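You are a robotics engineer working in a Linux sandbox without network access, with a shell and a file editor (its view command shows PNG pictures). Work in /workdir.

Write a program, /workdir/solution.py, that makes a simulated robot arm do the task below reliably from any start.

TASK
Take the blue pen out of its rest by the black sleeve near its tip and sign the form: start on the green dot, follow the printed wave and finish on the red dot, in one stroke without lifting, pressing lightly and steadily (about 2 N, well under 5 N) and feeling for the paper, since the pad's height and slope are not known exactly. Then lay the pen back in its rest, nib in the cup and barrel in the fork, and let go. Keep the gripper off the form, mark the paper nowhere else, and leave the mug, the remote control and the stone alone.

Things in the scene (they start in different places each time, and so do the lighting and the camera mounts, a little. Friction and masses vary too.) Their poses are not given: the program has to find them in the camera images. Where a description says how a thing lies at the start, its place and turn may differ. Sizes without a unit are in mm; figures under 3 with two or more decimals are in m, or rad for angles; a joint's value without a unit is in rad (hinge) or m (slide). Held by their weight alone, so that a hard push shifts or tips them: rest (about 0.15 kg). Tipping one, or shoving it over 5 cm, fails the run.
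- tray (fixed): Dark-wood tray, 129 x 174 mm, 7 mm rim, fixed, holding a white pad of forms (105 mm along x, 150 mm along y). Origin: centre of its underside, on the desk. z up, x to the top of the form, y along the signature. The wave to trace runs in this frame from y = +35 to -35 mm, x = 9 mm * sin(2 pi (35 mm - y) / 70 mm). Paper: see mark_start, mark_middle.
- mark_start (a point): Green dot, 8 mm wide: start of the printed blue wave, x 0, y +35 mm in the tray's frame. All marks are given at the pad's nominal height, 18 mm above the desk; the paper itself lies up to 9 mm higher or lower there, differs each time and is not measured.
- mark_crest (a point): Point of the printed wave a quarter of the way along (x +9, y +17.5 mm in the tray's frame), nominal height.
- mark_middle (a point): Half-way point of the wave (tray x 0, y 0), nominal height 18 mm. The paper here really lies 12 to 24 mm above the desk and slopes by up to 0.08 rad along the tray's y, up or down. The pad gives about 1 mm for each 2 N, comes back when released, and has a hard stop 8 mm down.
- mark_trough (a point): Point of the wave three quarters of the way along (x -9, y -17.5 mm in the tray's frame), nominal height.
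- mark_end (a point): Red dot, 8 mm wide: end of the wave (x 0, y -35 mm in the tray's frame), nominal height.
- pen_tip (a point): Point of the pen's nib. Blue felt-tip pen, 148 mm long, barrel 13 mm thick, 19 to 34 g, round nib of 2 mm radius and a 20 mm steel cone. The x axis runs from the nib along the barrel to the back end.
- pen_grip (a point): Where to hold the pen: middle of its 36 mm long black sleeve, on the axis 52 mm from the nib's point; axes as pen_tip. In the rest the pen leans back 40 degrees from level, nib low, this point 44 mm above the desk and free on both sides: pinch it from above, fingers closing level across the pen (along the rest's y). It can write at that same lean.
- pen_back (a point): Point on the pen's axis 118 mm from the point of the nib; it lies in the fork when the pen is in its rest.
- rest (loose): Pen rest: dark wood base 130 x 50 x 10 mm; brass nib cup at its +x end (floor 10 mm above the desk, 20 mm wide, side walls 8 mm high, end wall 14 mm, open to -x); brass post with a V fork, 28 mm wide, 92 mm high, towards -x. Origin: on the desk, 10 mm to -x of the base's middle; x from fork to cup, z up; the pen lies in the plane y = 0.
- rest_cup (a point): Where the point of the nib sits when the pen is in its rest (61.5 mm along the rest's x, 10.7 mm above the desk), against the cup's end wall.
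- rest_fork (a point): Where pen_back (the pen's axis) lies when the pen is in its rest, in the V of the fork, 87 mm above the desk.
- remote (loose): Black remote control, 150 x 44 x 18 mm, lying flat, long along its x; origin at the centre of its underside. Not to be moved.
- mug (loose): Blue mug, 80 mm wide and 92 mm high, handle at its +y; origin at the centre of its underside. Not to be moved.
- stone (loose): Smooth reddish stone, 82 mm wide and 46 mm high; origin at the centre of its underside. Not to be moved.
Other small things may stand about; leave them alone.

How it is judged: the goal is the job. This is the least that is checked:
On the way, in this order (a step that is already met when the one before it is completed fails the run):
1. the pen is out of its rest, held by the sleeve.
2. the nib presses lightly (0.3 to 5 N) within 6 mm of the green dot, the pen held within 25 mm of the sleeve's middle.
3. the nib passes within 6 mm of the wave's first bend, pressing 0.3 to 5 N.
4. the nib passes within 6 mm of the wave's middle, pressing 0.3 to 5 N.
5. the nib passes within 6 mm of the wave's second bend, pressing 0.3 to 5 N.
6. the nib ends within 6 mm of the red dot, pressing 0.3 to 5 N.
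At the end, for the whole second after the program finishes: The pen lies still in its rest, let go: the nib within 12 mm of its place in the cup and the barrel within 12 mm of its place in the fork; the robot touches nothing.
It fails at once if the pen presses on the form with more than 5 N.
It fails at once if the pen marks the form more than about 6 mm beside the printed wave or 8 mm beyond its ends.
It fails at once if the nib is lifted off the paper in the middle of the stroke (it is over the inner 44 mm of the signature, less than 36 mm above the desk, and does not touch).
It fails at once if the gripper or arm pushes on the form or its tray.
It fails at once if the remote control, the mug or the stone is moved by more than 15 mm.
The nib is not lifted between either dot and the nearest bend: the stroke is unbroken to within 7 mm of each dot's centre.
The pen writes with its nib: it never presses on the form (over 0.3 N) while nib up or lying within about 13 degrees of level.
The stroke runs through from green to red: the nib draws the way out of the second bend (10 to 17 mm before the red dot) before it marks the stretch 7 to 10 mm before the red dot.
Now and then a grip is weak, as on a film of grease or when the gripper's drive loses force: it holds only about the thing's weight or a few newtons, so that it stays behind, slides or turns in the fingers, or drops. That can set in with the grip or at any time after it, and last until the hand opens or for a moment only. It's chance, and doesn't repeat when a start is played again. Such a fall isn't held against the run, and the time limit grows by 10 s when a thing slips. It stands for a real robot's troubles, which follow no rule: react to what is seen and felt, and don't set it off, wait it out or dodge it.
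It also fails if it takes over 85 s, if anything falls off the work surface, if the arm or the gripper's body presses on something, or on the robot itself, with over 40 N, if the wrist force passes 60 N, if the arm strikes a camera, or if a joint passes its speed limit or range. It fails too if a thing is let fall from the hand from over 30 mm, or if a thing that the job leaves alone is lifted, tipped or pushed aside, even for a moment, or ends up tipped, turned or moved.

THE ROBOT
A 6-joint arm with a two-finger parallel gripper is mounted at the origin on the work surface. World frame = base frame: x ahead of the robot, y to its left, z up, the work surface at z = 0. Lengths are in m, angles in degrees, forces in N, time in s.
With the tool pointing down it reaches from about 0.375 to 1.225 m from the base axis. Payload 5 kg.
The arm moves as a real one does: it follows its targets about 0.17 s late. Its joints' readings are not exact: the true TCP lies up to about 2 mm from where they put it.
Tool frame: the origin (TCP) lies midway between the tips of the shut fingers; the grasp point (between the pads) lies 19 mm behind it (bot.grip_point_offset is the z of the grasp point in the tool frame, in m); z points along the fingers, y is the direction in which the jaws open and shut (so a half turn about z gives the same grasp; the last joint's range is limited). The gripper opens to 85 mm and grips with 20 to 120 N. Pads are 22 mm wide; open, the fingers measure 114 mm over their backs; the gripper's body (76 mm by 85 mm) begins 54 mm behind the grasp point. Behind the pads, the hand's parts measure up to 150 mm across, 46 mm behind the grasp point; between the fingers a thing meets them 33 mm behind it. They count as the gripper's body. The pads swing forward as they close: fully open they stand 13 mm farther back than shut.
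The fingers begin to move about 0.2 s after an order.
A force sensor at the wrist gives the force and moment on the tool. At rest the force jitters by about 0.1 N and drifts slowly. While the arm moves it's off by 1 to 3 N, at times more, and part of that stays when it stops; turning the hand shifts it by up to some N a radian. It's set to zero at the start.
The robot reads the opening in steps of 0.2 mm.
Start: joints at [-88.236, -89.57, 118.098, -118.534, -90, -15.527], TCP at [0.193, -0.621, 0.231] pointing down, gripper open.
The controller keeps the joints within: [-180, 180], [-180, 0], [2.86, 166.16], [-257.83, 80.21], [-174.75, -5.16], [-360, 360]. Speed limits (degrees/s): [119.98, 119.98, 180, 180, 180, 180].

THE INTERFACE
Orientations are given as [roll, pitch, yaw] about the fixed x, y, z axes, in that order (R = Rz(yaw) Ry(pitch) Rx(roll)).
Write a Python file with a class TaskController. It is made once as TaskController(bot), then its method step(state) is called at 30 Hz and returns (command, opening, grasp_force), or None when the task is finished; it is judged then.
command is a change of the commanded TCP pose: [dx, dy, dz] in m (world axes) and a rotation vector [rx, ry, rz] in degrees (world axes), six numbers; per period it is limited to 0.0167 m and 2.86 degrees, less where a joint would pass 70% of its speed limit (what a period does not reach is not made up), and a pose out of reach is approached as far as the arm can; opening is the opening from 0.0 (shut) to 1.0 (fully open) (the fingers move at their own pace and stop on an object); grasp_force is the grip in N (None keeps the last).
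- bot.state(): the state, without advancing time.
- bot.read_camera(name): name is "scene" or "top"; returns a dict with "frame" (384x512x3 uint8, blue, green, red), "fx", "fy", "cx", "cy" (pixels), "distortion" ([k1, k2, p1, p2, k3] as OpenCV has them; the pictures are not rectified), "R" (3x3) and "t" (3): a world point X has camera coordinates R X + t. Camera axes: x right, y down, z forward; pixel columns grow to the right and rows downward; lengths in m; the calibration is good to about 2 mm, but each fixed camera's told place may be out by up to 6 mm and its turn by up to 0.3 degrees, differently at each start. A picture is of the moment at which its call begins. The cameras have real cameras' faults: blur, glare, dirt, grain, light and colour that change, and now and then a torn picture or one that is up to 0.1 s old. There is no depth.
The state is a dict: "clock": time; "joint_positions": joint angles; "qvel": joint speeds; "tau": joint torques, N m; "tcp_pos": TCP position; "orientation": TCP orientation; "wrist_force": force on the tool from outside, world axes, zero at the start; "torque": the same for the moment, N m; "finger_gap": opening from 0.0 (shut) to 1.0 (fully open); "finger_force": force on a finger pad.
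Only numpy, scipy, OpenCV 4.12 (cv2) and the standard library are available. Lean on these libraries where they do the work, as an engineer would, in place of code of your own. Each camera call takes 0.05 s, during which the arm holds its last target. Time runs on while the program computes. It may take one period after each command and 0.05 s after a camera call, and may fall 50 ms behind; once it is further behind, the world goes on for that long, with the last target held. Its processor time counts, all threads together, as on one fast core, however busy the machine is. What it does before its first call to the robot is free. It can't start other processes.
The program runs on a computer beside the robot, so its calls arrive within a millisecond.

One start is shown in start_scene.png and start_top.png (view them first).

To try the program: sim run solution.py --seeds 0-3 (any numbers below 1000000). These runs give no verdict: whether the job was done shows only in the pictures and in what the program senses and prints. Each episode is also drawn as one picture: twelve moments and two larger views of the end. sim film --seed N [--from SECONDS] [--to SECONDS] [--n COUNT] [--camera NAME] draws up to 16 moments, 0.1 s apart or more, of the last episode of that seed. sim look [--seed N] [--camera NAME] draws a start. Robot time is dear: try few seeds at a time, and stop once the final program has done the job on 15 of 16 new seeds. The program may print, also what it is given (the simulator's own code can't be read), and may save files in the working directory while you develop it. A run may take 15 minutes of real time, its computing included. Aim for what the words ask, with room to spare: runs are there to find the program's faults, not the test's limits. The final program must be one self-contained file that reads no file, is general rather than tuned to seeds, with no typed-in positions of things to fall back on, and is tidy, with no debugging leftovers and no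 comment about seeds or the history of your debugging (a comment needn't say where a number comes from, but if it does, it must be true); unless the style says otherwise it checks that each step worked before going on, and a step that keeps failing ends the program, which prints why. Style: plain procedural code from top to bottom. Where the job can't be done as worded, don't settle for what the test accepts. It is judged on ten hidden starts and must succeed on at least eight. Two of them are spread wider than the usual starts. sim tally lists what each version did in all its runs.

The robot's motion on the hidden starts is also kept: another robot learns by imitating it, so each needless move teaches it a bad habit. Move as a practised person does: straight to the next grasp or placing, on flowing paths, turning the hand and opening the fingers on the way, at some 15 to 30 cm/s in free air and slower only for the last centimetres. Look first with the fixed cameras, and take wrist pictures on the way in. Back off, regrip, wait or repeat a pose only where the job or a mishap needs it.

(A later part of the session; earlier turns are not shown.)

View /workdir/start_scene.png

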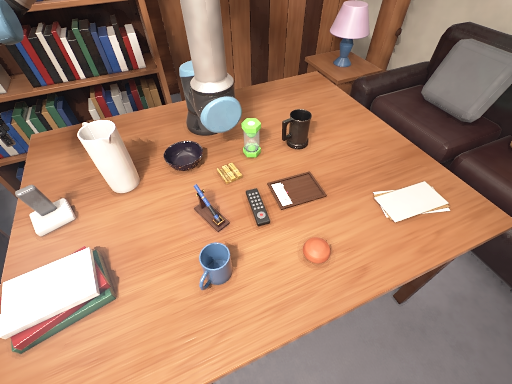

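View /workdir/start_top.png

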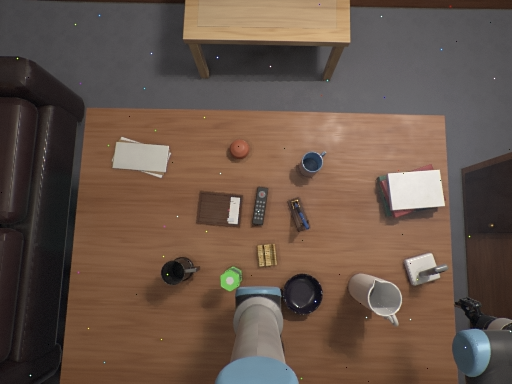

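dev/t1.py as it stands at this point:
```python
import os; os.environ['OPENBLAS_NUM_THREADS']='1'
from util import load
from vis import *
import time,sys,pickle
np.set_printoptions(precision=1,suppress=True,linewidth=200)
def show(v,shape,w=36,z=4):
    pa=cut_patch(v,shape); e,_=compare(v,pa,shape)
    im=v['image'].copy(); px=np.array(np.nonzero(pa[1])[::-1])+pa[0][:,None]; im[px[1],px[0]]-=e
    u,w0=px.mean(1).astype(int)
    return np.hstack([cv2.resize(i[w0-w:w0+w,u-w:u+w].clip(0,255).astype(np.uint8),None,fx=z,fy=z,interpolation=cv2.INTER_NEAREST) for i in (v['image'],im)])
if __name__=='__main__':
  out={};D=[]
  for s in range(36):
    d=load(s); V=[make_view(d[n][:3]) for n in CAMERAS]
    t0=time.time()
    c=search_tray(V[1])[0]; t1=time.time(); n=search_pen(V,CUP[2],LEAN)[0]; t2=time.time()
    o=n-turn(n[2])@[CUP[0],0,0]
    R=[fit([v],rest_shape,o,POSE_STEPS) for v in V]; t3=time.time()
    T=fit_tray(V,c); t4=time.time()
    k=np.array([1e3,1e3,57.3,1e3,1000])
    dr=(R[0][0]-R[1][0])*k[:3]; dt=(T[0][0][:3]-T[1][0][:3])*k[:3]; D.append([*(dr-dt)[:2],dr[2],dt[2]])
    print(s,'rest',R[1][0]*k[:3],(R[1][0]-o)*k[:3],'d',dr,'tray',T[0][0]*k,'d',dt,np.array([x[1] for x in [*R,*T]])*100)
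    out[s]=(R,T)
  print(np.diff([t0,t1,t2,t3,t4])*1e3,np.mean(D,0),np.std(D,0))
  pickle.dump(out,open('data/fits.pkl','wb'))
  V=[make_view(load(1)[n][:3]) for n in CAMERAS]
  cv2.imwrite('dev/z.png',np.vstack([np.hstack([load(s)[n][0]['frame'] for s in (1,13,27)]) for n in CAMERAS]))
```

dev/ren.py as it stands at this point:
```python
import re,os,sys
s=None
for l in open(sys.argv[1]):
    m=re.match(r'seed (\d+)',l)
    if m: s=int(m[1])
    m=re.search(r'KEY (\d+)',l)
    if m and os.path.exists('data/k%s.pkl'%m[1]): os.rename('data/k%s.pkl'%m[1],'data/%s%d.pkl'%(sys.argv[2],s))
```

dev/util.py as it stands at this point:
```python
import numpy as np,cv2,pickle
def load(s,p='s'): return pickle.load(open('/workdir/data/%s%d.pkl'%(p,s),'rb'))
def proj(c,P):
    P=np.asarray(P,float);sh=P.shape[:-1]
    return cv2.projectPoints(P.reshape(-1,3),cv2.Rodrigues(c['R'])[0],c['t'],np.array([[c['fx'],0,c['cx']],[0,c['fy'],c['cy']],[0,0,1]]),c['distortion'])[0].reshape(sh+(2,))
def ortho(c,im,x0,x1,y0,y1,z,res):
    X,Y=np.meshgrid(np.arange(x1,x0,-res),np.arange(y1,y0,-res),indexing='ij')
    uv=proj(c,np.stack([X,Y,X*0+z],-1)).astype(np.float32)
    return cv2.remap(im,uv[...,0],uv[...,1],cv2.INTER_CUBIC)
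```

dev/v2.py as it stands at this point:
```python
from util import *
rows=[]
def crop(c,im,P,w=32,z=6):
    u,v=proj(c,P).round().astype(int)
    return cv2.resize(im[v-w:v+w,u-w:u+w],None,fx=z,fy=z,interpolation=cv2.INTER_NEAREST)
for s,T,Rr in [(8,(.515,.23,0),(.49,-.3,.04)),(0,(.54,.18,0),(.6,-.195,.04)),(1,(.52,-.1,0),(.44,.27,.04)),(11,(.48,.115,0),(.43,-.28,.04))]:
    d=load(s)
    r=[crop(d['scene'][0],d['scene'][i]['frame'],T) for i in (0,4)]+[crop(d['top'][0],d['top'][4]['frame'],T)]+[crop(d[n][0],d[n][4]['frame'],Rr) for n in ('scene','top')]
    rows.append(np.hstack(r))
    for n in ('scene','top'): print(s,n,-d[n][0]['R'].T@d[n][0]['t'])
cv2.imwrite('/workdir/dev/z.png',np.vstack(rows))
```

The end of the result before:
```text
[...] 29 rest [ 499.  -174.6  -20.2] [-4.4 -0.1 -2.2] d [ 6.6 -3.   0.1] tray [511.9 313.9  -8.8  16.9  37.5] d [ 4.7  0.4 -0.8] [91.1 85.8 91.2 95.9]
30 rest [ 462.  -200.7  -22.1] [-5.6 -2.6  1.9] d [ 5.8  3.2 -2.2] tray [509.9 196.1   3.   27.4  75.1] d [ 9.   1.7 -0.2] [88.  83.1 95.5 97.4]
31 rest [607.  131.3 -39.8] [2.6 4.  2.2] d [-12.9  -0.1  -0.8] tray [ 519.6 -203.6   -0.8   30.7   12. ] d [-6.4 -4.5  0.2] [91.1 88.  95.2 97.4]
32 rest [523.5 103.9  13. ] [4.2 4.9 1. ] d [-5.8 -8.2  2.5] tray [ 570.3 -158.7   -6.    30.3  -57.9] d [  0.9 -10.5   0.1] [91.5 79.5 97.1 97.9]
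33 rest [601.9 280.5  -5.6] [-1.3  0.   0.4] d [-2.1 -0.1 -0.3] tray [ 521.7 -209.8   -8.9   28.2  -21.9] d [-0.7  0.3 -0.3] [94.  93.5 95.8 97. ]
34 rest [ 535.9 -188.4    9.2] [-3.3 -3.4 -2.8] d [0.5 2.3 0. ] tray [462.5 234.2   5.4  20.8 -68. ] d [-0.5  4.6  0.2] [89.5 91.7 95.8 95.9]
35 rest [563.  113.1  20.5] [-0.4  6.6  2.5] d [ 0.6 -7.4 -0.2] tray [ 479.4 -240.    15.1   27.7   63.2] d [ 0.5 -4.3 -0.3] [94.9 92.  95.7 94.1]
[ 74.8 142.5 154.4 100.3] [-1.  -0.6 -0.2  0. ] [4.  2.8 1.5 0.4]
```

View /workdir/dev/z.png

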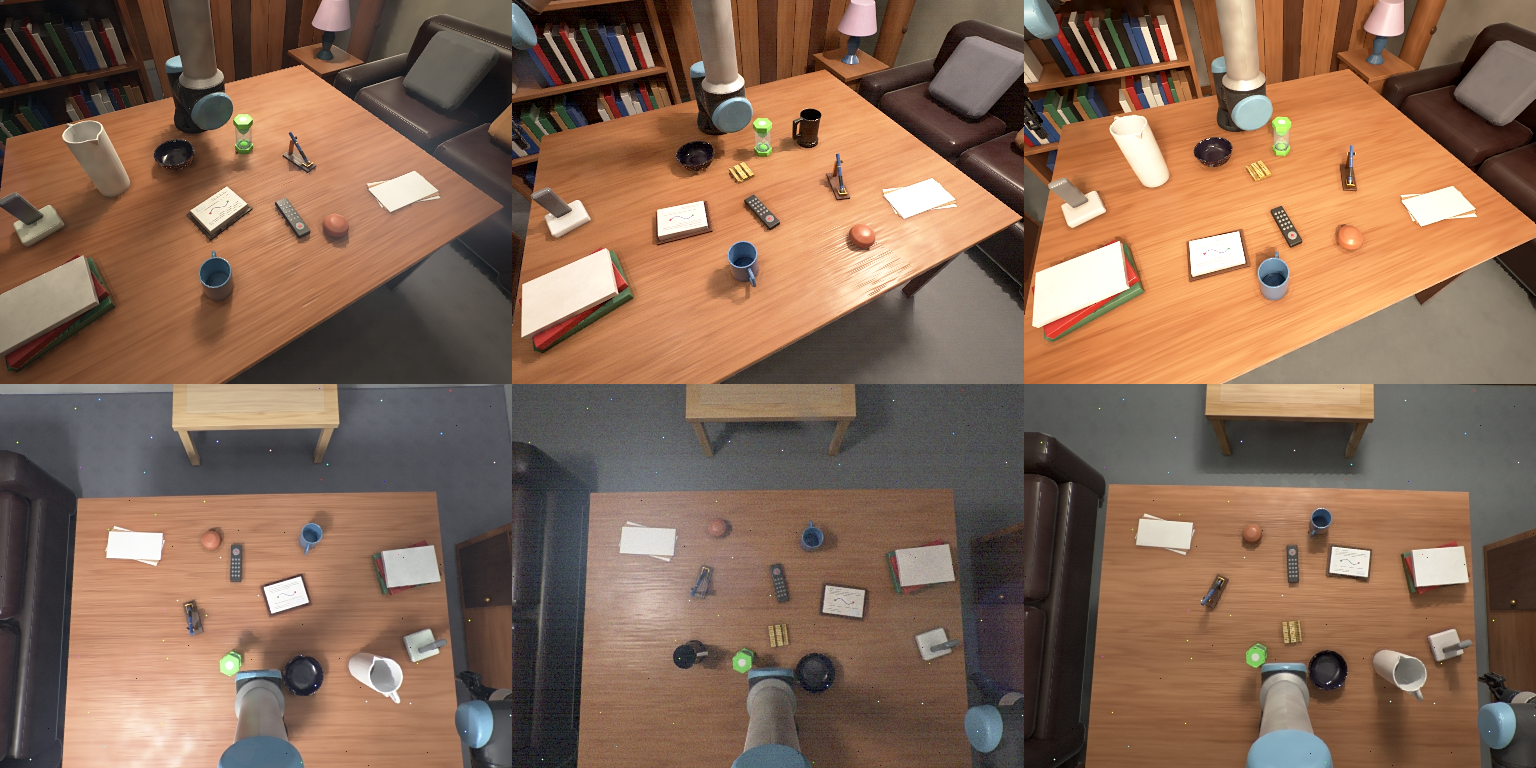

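```bash
cd /workdir; cat > dev/tri.py <<'E'
from t1 import *
d=load(1);V=[make_view(d[n][:3]) for n in CAMERAS]
Ps=[v['K']@np.c_[v['R'],-v['R']@v['eye']] for v in V]
for a,b in (((85,132),(385,676-384)),((244,120),(230,664-384))):
    X=cv2.triangulatePoints(*Ps,np.float64(a),np.float64(b));print((X[:3]/X[3]).T*1e3)
E
python3 dev/tri.py
cat > dev/mot1.py <<'E'

import pickle
DT=1/30
arm={}
LOG={'states':[],'pics':{},'marks':[]}
DOWN=np.diag([1.,-1,-1])
def mark(n): LOG['marks'].append((n,arm['state']['clock']))
def look(n=3): return [make_view([arm['bot'].read_camera(c) for _ in range(n)]) for c in CAMERAS]
def pic(name):
    LOG['pics'][name]=(arm['bot'].state(),{c:[arm['bot'].read_camera(c)] for c in CAMERAS})
def send(pos,R=None):
    R=arm['R'] if R is None else R
    cmd=np.r_[pos-arm['pos'],Rotation.from_matrix(R@arm['R'].T).as_rotvec(degrees=True)]
    arm['pos'],arm['R']=np.array(pos),R
    yield cmd,arm['opening'],arm['force']
def hold(t):
    for _ in range(round(t/DT)): yield from send(arm['pos'])
def move(points,R=None,speed=0.25):
    P=np.array([arm['pos'],*points]); k=min(3,len(P)-1)
    c=BSpline(np.r_[[0]*k,np.linspace(0,1,len(P)-k+1),[1]*k],P,k)(np.linspace(0,1,200))
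    s=np.r_[0,np.cumsum(np.linalg.norm(np.diff(c,axis=0),axis=1))]
    v=np.convolve(np.ones(int(s[-1]/speed/DT)+1),np.hanning(14)[1:-1]); u=np.cumsum(v)/v.sum()
    sl=Slerp([0,1],Rotation.from_matrix([arm['R'],arm['R'] if R is None else R]))
    for x in u.clip(0,1): yield from send(np.array([np.interp(x*s[-1],s,a) for a in c.T]),sl(x).as_matrix())
UP=np.array([0,0,1.])
def fz(): return arm['state']['wrist_force'][2]
def job():
    V=look(); LOG['V']=V
    T=fit_tray(V,search_tray(V[1])[0])
    R=max(([fit([v],rest_shape,n-turn(n[2])@[CUP[0],0,0],POSE_STEPS) for v in V] for n in search_pen(V,CUP[2],LEAN)[:2]),key=lambda r:r[0][1]+r[1][1])
    LOG['fits']=R,T
    rest=(R[0][0]+R[1][0])/2; tray=(T[0][0][:3]+T[1][0][:3])/2
    print(rest,tray)
    nib=np.array([*rest[:2],0])+turn(rest[2])@CUP
    tcp=nib+turn(rest[2],LEAN)@[-.052,0,0]-0.0187*UP
    off=tcp-nib
    arm['opening']=0.5
    p=arm['pos']
    yield from move([p+.08*UP+.1*(tcp-p)*[1,1,0],[*(.5*p+.5*tcp)[:2],.34],[*tcp[:2],.25],tcp+.06*UP],turn(rest[2])@DOWN)
    yield from hold(.4); pic('pre'); mark('pre')
    yield from move([tcp],speed=.1); yield from hold(.4); pic('open'); mark('close')
    arm['opening']=0
    yield from hold(1.2); pic('closed'); mark('lift')
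    print('gap',arm['state']['finger_gap']*85,arm['state']['finger_force'])
    y=np.linspace(.035,-.035,200); W=np.c_[.009*np.sin(2*np.pi*(.035-y)/.07),y,0*y]@turn(tray[2]).T+[*tray[:2],0]
    yield from move([tcp+.1*UP,W[0]+off+.12*UP,W[0]+off+.042*UP]); mark('hover')
    yield from hold(.5); pic('hover'); yield from hold(.3); mark('down')
    F=[]
    for i in range(400):
        F.append(fz())
        if i>15 and F[-1]-np.median(F[-15:-5])>.6: break
        if arm['pos'][2]-off[2]<0.0: print('no paper');break
        yield from send(arm['pos']-UP*DT*.005)
    zero=np.median(F[-15:-5]); mark('touch'); print('touch',(arm['state']['tcp_pos']-off)[2])
    yield from hold(.7); pic('touch'); mark('stroke')
    for w in W:
        yield from send(np.r_[(w+off)[:2],arm['pos'][2]+(fz()-zero-2)*.0005*DT*2.5])
    mark('end'); yield from hold(.6); pic('end'); print('end',(arm['state']['tcp_pos']-off)[2]); mark('up')
    yield from move([arm['pos']+.004*UP],speed=.005); yield from hold(.5); mark('back')
    yield from move([arm['pos']+.1*UP,tcp+.12*UP,tcp+.01*UP]); mark('set')
    yield from move([tcp+.0005*UP],speed=.02); yield from hold(.3); mark('open'); arm['opening']=.5; yield from hold(.7)
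    yield from move([tcp+.12*UP]); yield from hold(.3); pic('final')
class TaskController:
    def __init__(s,bot):
        st=bot.state()
        arm.update(bot=bot,pos=np.array(st['tcp_pos']),R=Rotation.from_euler('xyz',st['orientation'],degrees=True).as_matrix(),opening=1.,force=60)
        s.g=job()
    def step(s,st):
        arm['state']=st; LOG['states'].append((st,arm['pos']))
        r=next(s.g,None)
        if r is None:
            key='%08d'%(int(abs(float(np.sum(LOG['V'][0]['eye'])))*1e9)%10**8); print('KEY',key)
            pickle.dump(LOG,open('data/k%s.pkl'%key,'wb'))
        return r
E
cat dev/vis.py dev/mot1.py > dev/exp1.py; time sim run dev/exp1.py --seeds 0,1,8 | tee dev/run.log; python3 dev/ren.py dev/run.log r; python3 -c "import matplotlib"
```

```text
[[ 241.3 -383.1  223.1]]
[[275.6 112.3 128.7]]
seed 0: ran (30.07 s, 0.8 s of it while the program computed)
  peaks (forces smoothed over 0.04 s; joint_speed as a share of its limit): {'wrist_N': 4.63, 'joint_speed': 0.22}
  printed:
    [ 0.58861373 -0.19494059 -0.13778808] [ 0.53675202  0.18508065 -0.28793311]
    gap 11.233138173302109 58.39533805847168
    touch 0.029326814864471543
    end 0.028946162945697615
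    KEY 49460628
seed 1: ran (29.05 s, 0.65 s of it while the program computed)
  peaks (forces smoothed over 0.04 s; joint_speed as a share of its limit): {'wrist_N': 2.33, 'joint_speed': 0.34}
  printed:
    [0.43336417 0.26131346 0.26828365] [ 0.52441754 -0.0993096   0.27220629]
    gap 11.233138173302109 58.09289216995239
    touch 0.0386465929058698
    end 0.02923071948603534
    KEY 92465713
seed 8: ran (35.39 s, 0.36 s of it while the program computed)
  peaks (forces smoothed over 0.04 s; joint_speed as a share of its limit): {'wrist_N': 6.85, 'joint_speed': 0.25}
  printed:
    [ 0.48619102 -0.29398063 -0.42897208] [0.51864242 0.23173539 0.17695918]
    gap 11.062939110070257 58.42455446720123
    touch 0.0036531429383084048
    end 0.003389075746849036
    KEY 42624347
seed 0 drawn, picture: /workdir/pics/film_39_0.png
seed 1 drawn, picture: /workdir/pics/film_39_1.png
seed 8 drawn, picture: /workdir/pics/film_39_8.png
3 run

real	1m0.177s
user	0m0.032s
sys	0m0.024s
Traceback (most recent call last):
  File "<string>", line 1, in <module>
    import matplotlib
ModuleNotFoundError: No module named 'matplotlib'
```

```bash
cd /workdir; cat > dev/plot.py <<'E'
from util import *
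import sys
def panel(t,ys,marks,title,W=1800,H=230):
    im=np.full((H,W,3),255,np.uint8); ys=np.array(ys); lo,hi=ys.min(),ys.max()+1e-9
    X=lambda a:(50+(a-t[0])/(t[-1]-t[0])*(W-60)); Y=lambda a:H-15-(a-lo)/(hi-lo)*(H-30)
    st=10**np.floor(np.log10((hi-lo)/2)); st*=1 if (hi-lo)/st<11 else 2
    for g in np.arange(np.ceil(lo/st),hi/st)*st:
        cv2.line(im,(50,int(Y(g))),(W,int(Y(g))),(220,)*3); cv2.putText(im,'%.3g'%g,(0,int(Y(g))+4),0,.4,(0,0,0))
    for g in np.arange(np.ceil(t[0]),t[-1]): cv2.putText(im,'%d'%g,(int(X(g)),H-2),0,.35,(0,0,0))
    for n,m in marks:
        cv2.line(im,(int(X(m)),0),(int(X(m)),H),(200,)*3); cv2.putText(im,n,(int(X(m)),22),0,.4,(0,0,0))
    for y,c in zip(ys,[(0,0,255),(0,160,0),(255,0,0),(0,0,0)]): cv2.polylines(im,[np.int32(np.c_[X(t),Y(y)]*8)],False,c,1,cv2.LINE_AA,3)
    cv2.putText(im,title,(55,10),0,.45,(0,0,0)); return im
if __name__=='__main__':
  rows=[]
  for s in sys.argv[1].split(','):
    L=load(int(s),'r'); S=[x[0] for x in L['states']]
    if len(sys.argv)>2: S=[x for x in S if float(sys.argv[2])<x['clock']<float(sys.argv[3])]
    g=lambda k:np.array([x[k] for x in S]); t=g('clock')
    rows+=[panel(t,g('wrist_force').T,L['marks'],s+' F'),panel(t,g('torque').T,L['marks'],'M',H=150),panel(t,[np.minimum(g('tcp_pos')[:,2]*1e3-14.7,50),np.minimum(g('finger_gap')*85,20),g('finger_force')/3],L['marks'],'nib z, gap, ff/3',H=150)]
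  cv2.imwrite('/workdir/dev/z.png',np.vstack(rows))
E
python3 dev/plot.py 0,1,8
cat > dev/v4.py <<'E'
from util import *
rows=[]
for s in (0,1,8):
  L=load(s,'r')
  for n in ('scene','top'):
    r=[]
    for k in ('pre','open','closed','hover','end'):
        st,c=L['pics'][k]; c=c[n][0]; u,v=proj(c,st['tcp_pos']+[0,0,.02]).astype(int); h=45 if n=='scene' else 25
        r.append(cv2.resize(c['frame'][v-h:v+h,u-45:u+45],None,fx=4.2,fy=4.2,interpolation=cv2.INTER_CUBIC))
    rows.append(np.hstack(r))
cv2.imwrite('/workdir/dev/z1.png',np.vstack(rows))
E
python3 dev/v4.py
```

View /workdir/dev/z.png

View /workdir/dev/z1.png

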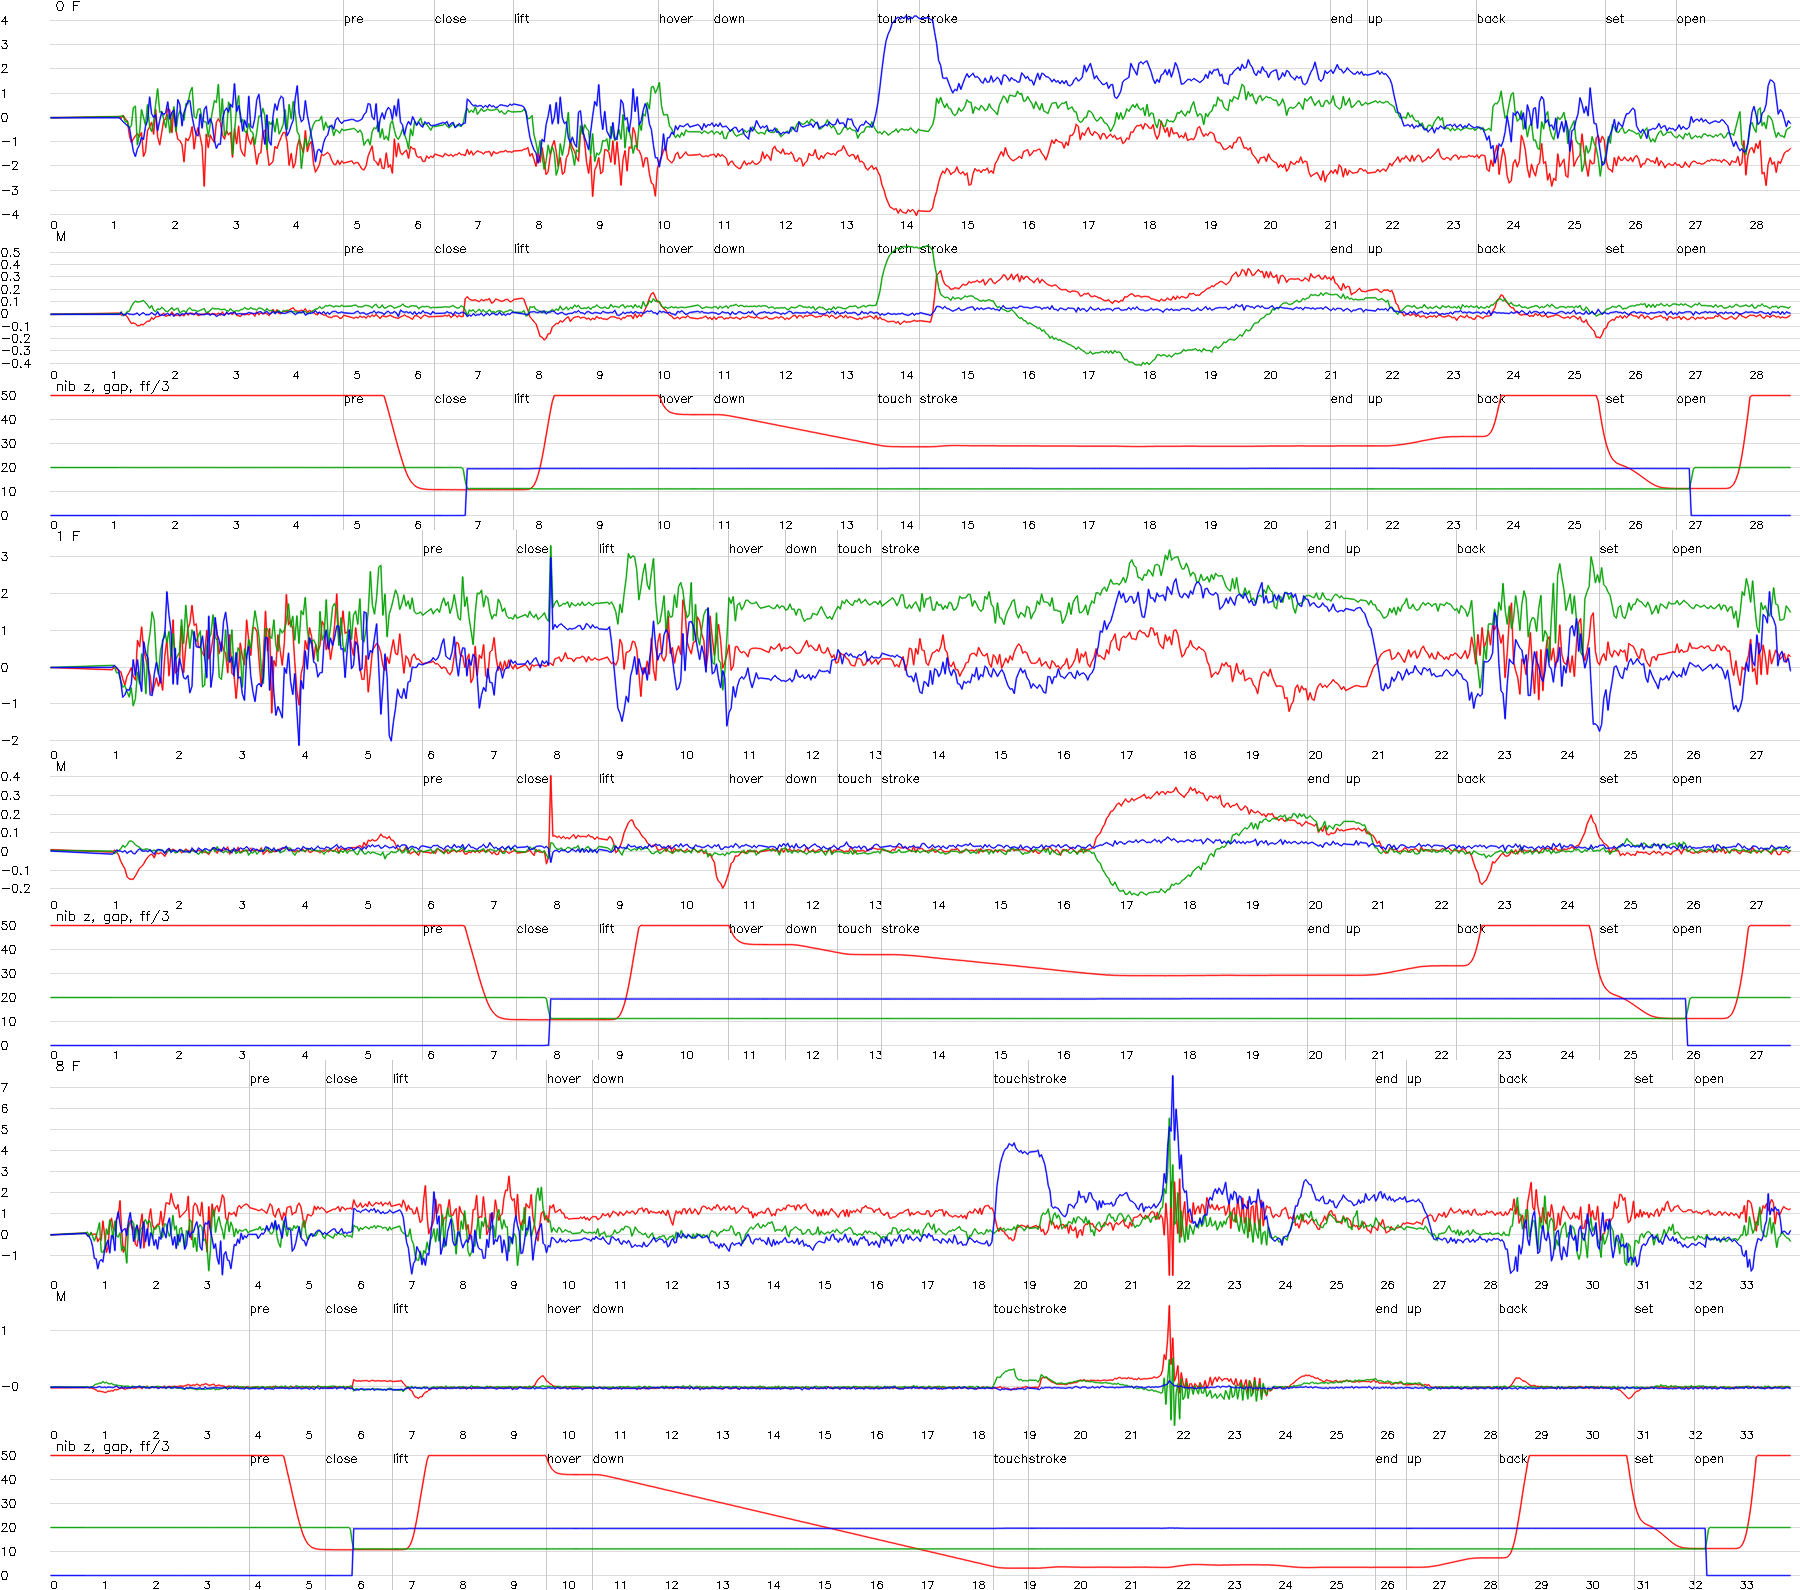

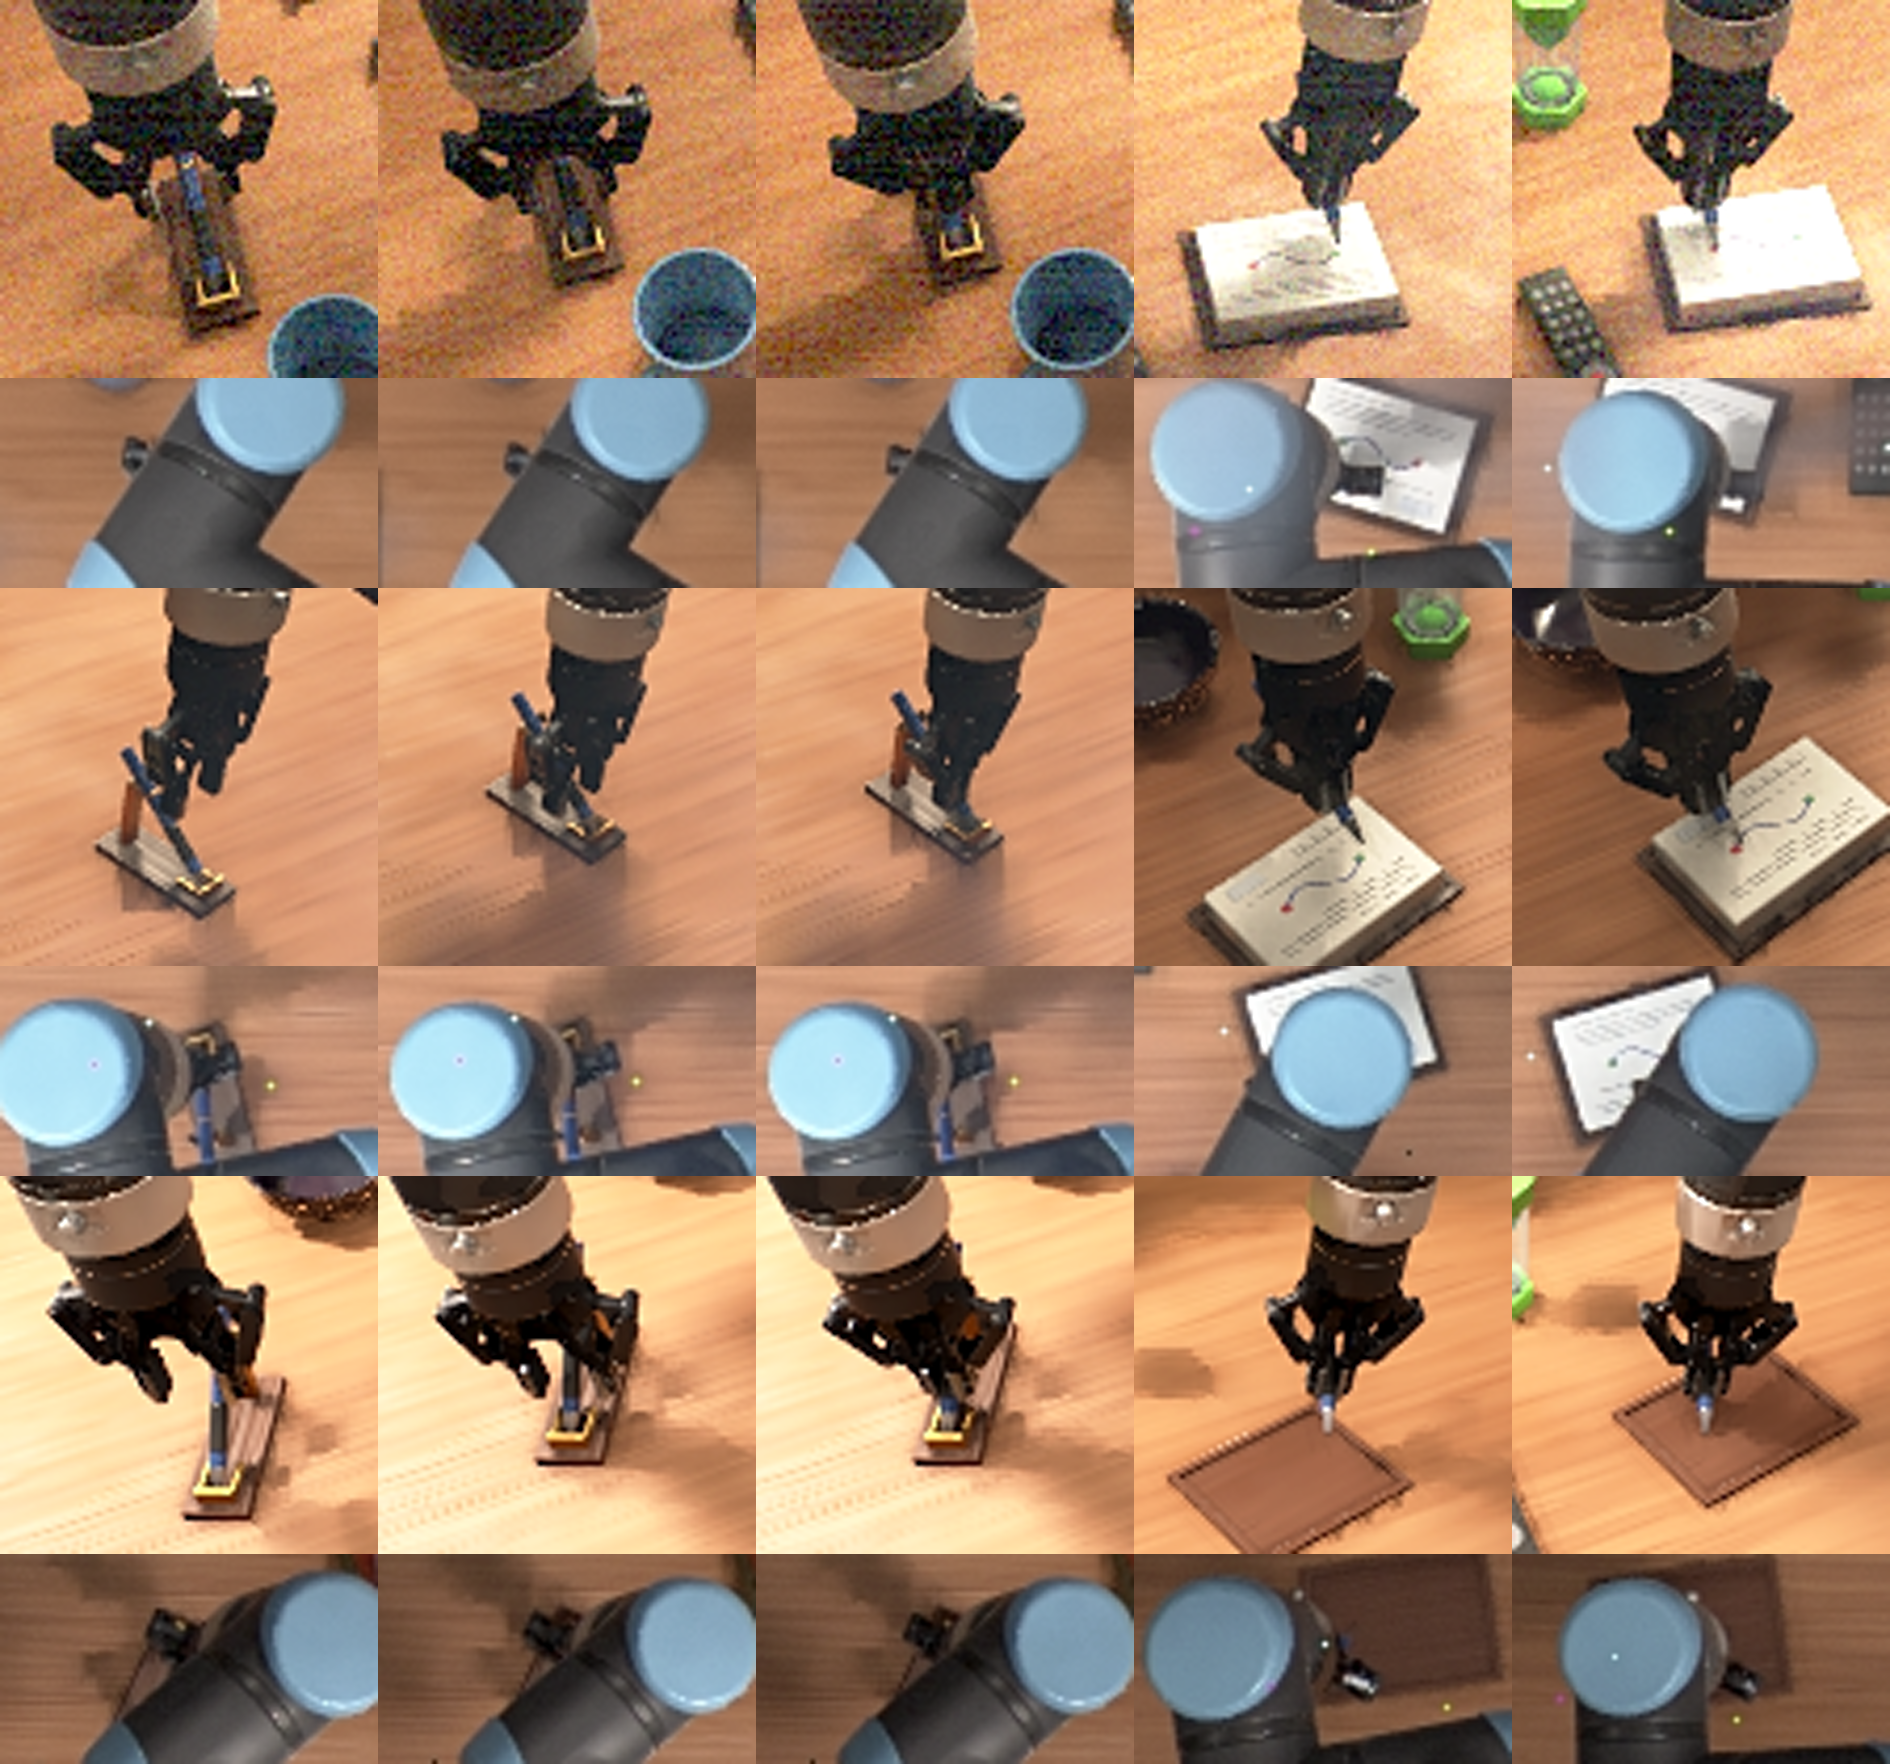

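```bash
cd /workdir; cat > dev/a1.py <<'E'
from util import *
np.set_printoptions(precision=2,suppress=True,linewidth=200)
for s in (0,1,8):
    L=load(s,'r'); m=dict(L['marks']); S=L['states']
    t=np.array([x[0]['clock'] for x in S]); z=np.array([x[0]['tcp_pos'][2] for x in S])*1e3-14.72; zc=np.array([x[1][2] for x in S])*1e3-14.72
    F=np.array([x[0]['wrist_force'] for x in S]); M=np.array([x[0]['torque'] for x in S])
    print('seed',s)
    for k,a,b,st in (('touch',-3,14,1),('stroke',0,200,10),('up',0,24,2)):
        i=np.searchsorted(t,m[k]); sl=slice(i+a,i+b,st)
        print(k,'zc',zc[sl]);print('   z',z[sl]);print('   F',F[sl,2])
    i,j=np.searchsorted(t,[m['down'],m['back']])
    if s<8:
        A=np.c_[F[i:j],np.ones(j-i)]; print(np.linalg.lstsq(A,M[i:j],rcond=None)[0].T*1e3)
    i,j=np.searchsorted(t,[m['down'],m['touch']-.2]); print('noise',F[i:j].std(0),M[i:j].std(0)*1e3, [np.corrcoef(F[i:j-k,2],F[i+k:j,2])[0,1].round(2) for k in (1,2,4,8)],[np.corrcoef(M[i:j-k,1],M[i+k:j,1])[0,1].round(2) for k in (1,2,4,8)])
E
python3 dev/a1.py
```

View /workdir/pics/film_39_0.png

```text
seed 0
touch zc [29.   28.84 28.67 28.5  28.5  28.5  28.5  28.5  28.5  28.5  28.5  28.5  28.5  28.5  28.5  28.5  28.5 ]
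   z [29.81 29.65 29.48 29.33 29.18 29.03 28.91 28.82 28.75 28.71 28.68 28.66 28.64 28.63 28.62 28.62 28.62]
   F [-0.4  -0.18  0.16  0.64  1.29  2.01  2.64  3.15  3.44  3.61  3.9   3.96  4.09  4.13  4.07  4.13  4.1 ]
stroke zc [28.5  29.07 28.91 28.89 28.83 28.8  28.77 28.69 28.65 28.64 28.44 28.6  28.62 28.64 28.58 28.6  28.73 28.82 28.87 28.81]
   z [28.62 29.03 29.05 29.01 28.97 28.94 28.93 28.91 28.84 28.87 28.74 28.74 28.81 28.84 28.8  28.8  28.81 28.9  28.93 28.93]
   F [4.08 1.65 1.81 1.47 1.67 1.7  1.68 1.34 2.07 1.21 1.66 2.1  1.99 1.58 1.92 1.76 2.18 1.85 1.71 1.88]
up zc [28.87 28.88 28.93 29.07 29.3  29.6  29.91 30.23 30.55 30.87 31.19 31.51]
   z [28.95 28.95 28.95 28.97 29.02 29.13 29.3  29.53 29.79 30.08 30.39 30.7 ]
   F [ 1.75  1.94  1.88  1.81  1.59  0.95  0.22 -0.1  -0.32 -0.36 -0.43 -0.37]
[[  18.34  221.04   14.7   120.35]
 [-278.39   -8.16  -32.26 -424.5 ]
 [   7.08   27.44    2.77   37.92]]
noise [0.22 0.18 0.17] [9.54 9.6  7.34] [np.float64(0.62), np.float64(0.48), np.float64(0.37), np.float64(0.25)] [np.float64(0.53), np.float64(0.48), np.float64(0.29), np.float64(0.18)]
seed 1
touch zc [38.34 38.17 38.   37.84 37.84 37.84 37.84 37.84 37.84 37.84 37.84 37.84 37.84 37.84 37.84 37.84 37.84]
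   z [39.15 38.98 38.82 38.65 38.49 38.32 38.18 38.07 38.   37.94 37.9  37.88 37.86 37.85 37.84 37.83 37.83]
   F [0.2  0.21 0.23 0.48 0.36 0.1  0.35 0.39 0.32 0.37 0.29 0.29 0.26 0.35 0.33 0.39 0.44]
stroke zc [37.84 37.16 36.21 35.41 34.49 33.65 32.76 31.87 30.9  30.04 29.22 28.96 28.97 28.94 29.03 29.12 29.15 29.15 29.17 29.18]
   z [37.83 37.49 36.68 35.78 34.94 34.06 33.21 32.31 31.35 30.46 29.62 29.14 29.08 29.04 29.07 29.13 29.21 29.19 29.19 29.21]
   F [ 0.39 -0.25 -0.08 -0.22 -0.18 -0.03 -0.7  -0.52 -0.26 -0.09  0.57  2.07  1.67  1.94  1.89  1.88  1.72  2.01  1.94  2.  ]
up zc [29.19 29.19 29.25 29.39 29.63 29.94 30.27 30.6  30.94 31.27 31.6  31.94]
   z [29.24 29.24 29.24 29.25 29.31 29.42 29.61 29.85 30.13 30.44 30.76 31.1 ]
   F [ 1.6   1.59  1.62  1.46  1.13  0.78  0.16 -0.59 -0.43 -0.53 -0.37 -0.11]
[[  45.07   76.81   88.32 -112.87]
 [-173.9  -112.77   14.8   236.79]
 [  -0.23   11.83    7.79   10.49]]
noise [0.09 0.13 0.1 ] [6.66 7.49 8.31] [np.float64(0.41), np.float64(0.2), np.float64(-0.26), np.float64(0.14)] [np.float64(-0.12), np.float64(0.04), np.float64(0.3), np.float64(-0.04)]
seed 8
touch zc [3.34 3.17 3.   2.84 2.84 2.84 2.84 2.84 2.84 2.84 2.84 2.84 2.84 2.84 2.84 2.84 2.84]
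   z [4.15 3.98 3.82 3.66 3.51 3.37 3.26 3.18 3.12 3.08 3.06 3.04 3.03 3.02 3.01 3.01 3.01]
   F [-0.52 -0.49 -0.33  0.46  1.14  2.35  2.91  3.41  3.71  3.96  4.11  4.14  4.35  4.3   4.24  4.38  4.16]
stroke zc [2.84 3.56 3.35 3.34 3.33 3.29 3.34 3.2  3.52 4.55 4.17 4.22 4.33 4.28 4.03 3.27 3.22 3.37 3.31 3.3 ]
   z [3.03 3.4  3.52 3.4  3.44 3.4  3.43 3.38 3.45 4.39 4.44 4.31 4.4  4.41 4.26 3.63 3.26 3.4  3.4  3.39]
   F [ 3.94  1.37  1.45  1.54  1.62  1.92  1.3   1.48  4.94  1.06  0.96  1.94  1.86  1.54 -0.25  0.23  2.53  1.51  1.7   1.67]
up zc [3.33 3.33 3.39 3.52 3.75 4.05 4.37 4.69 5.01 5.33 5.65 5.97]
   z [3.39 3.39 3.4  3.41 3.46 3.57 3.74 3.96 4.23 4.54 4.85 5.16]
   F [ 1.57  1.59  1.71  1.52  1.09  0.64  0.04 -0.22 -0.16 -0.23 -0.18 -0.33]
noise [0.16 0.18 0.17] [7.99 8.26 9.01] [np.float64(0.6), np.float64(0.44), np.float64(0.35), np.float64(0.15)] [np.float64(-0.05), np.float64(-0.08), np.float64(0.06), np.float64(-0.01)]
```

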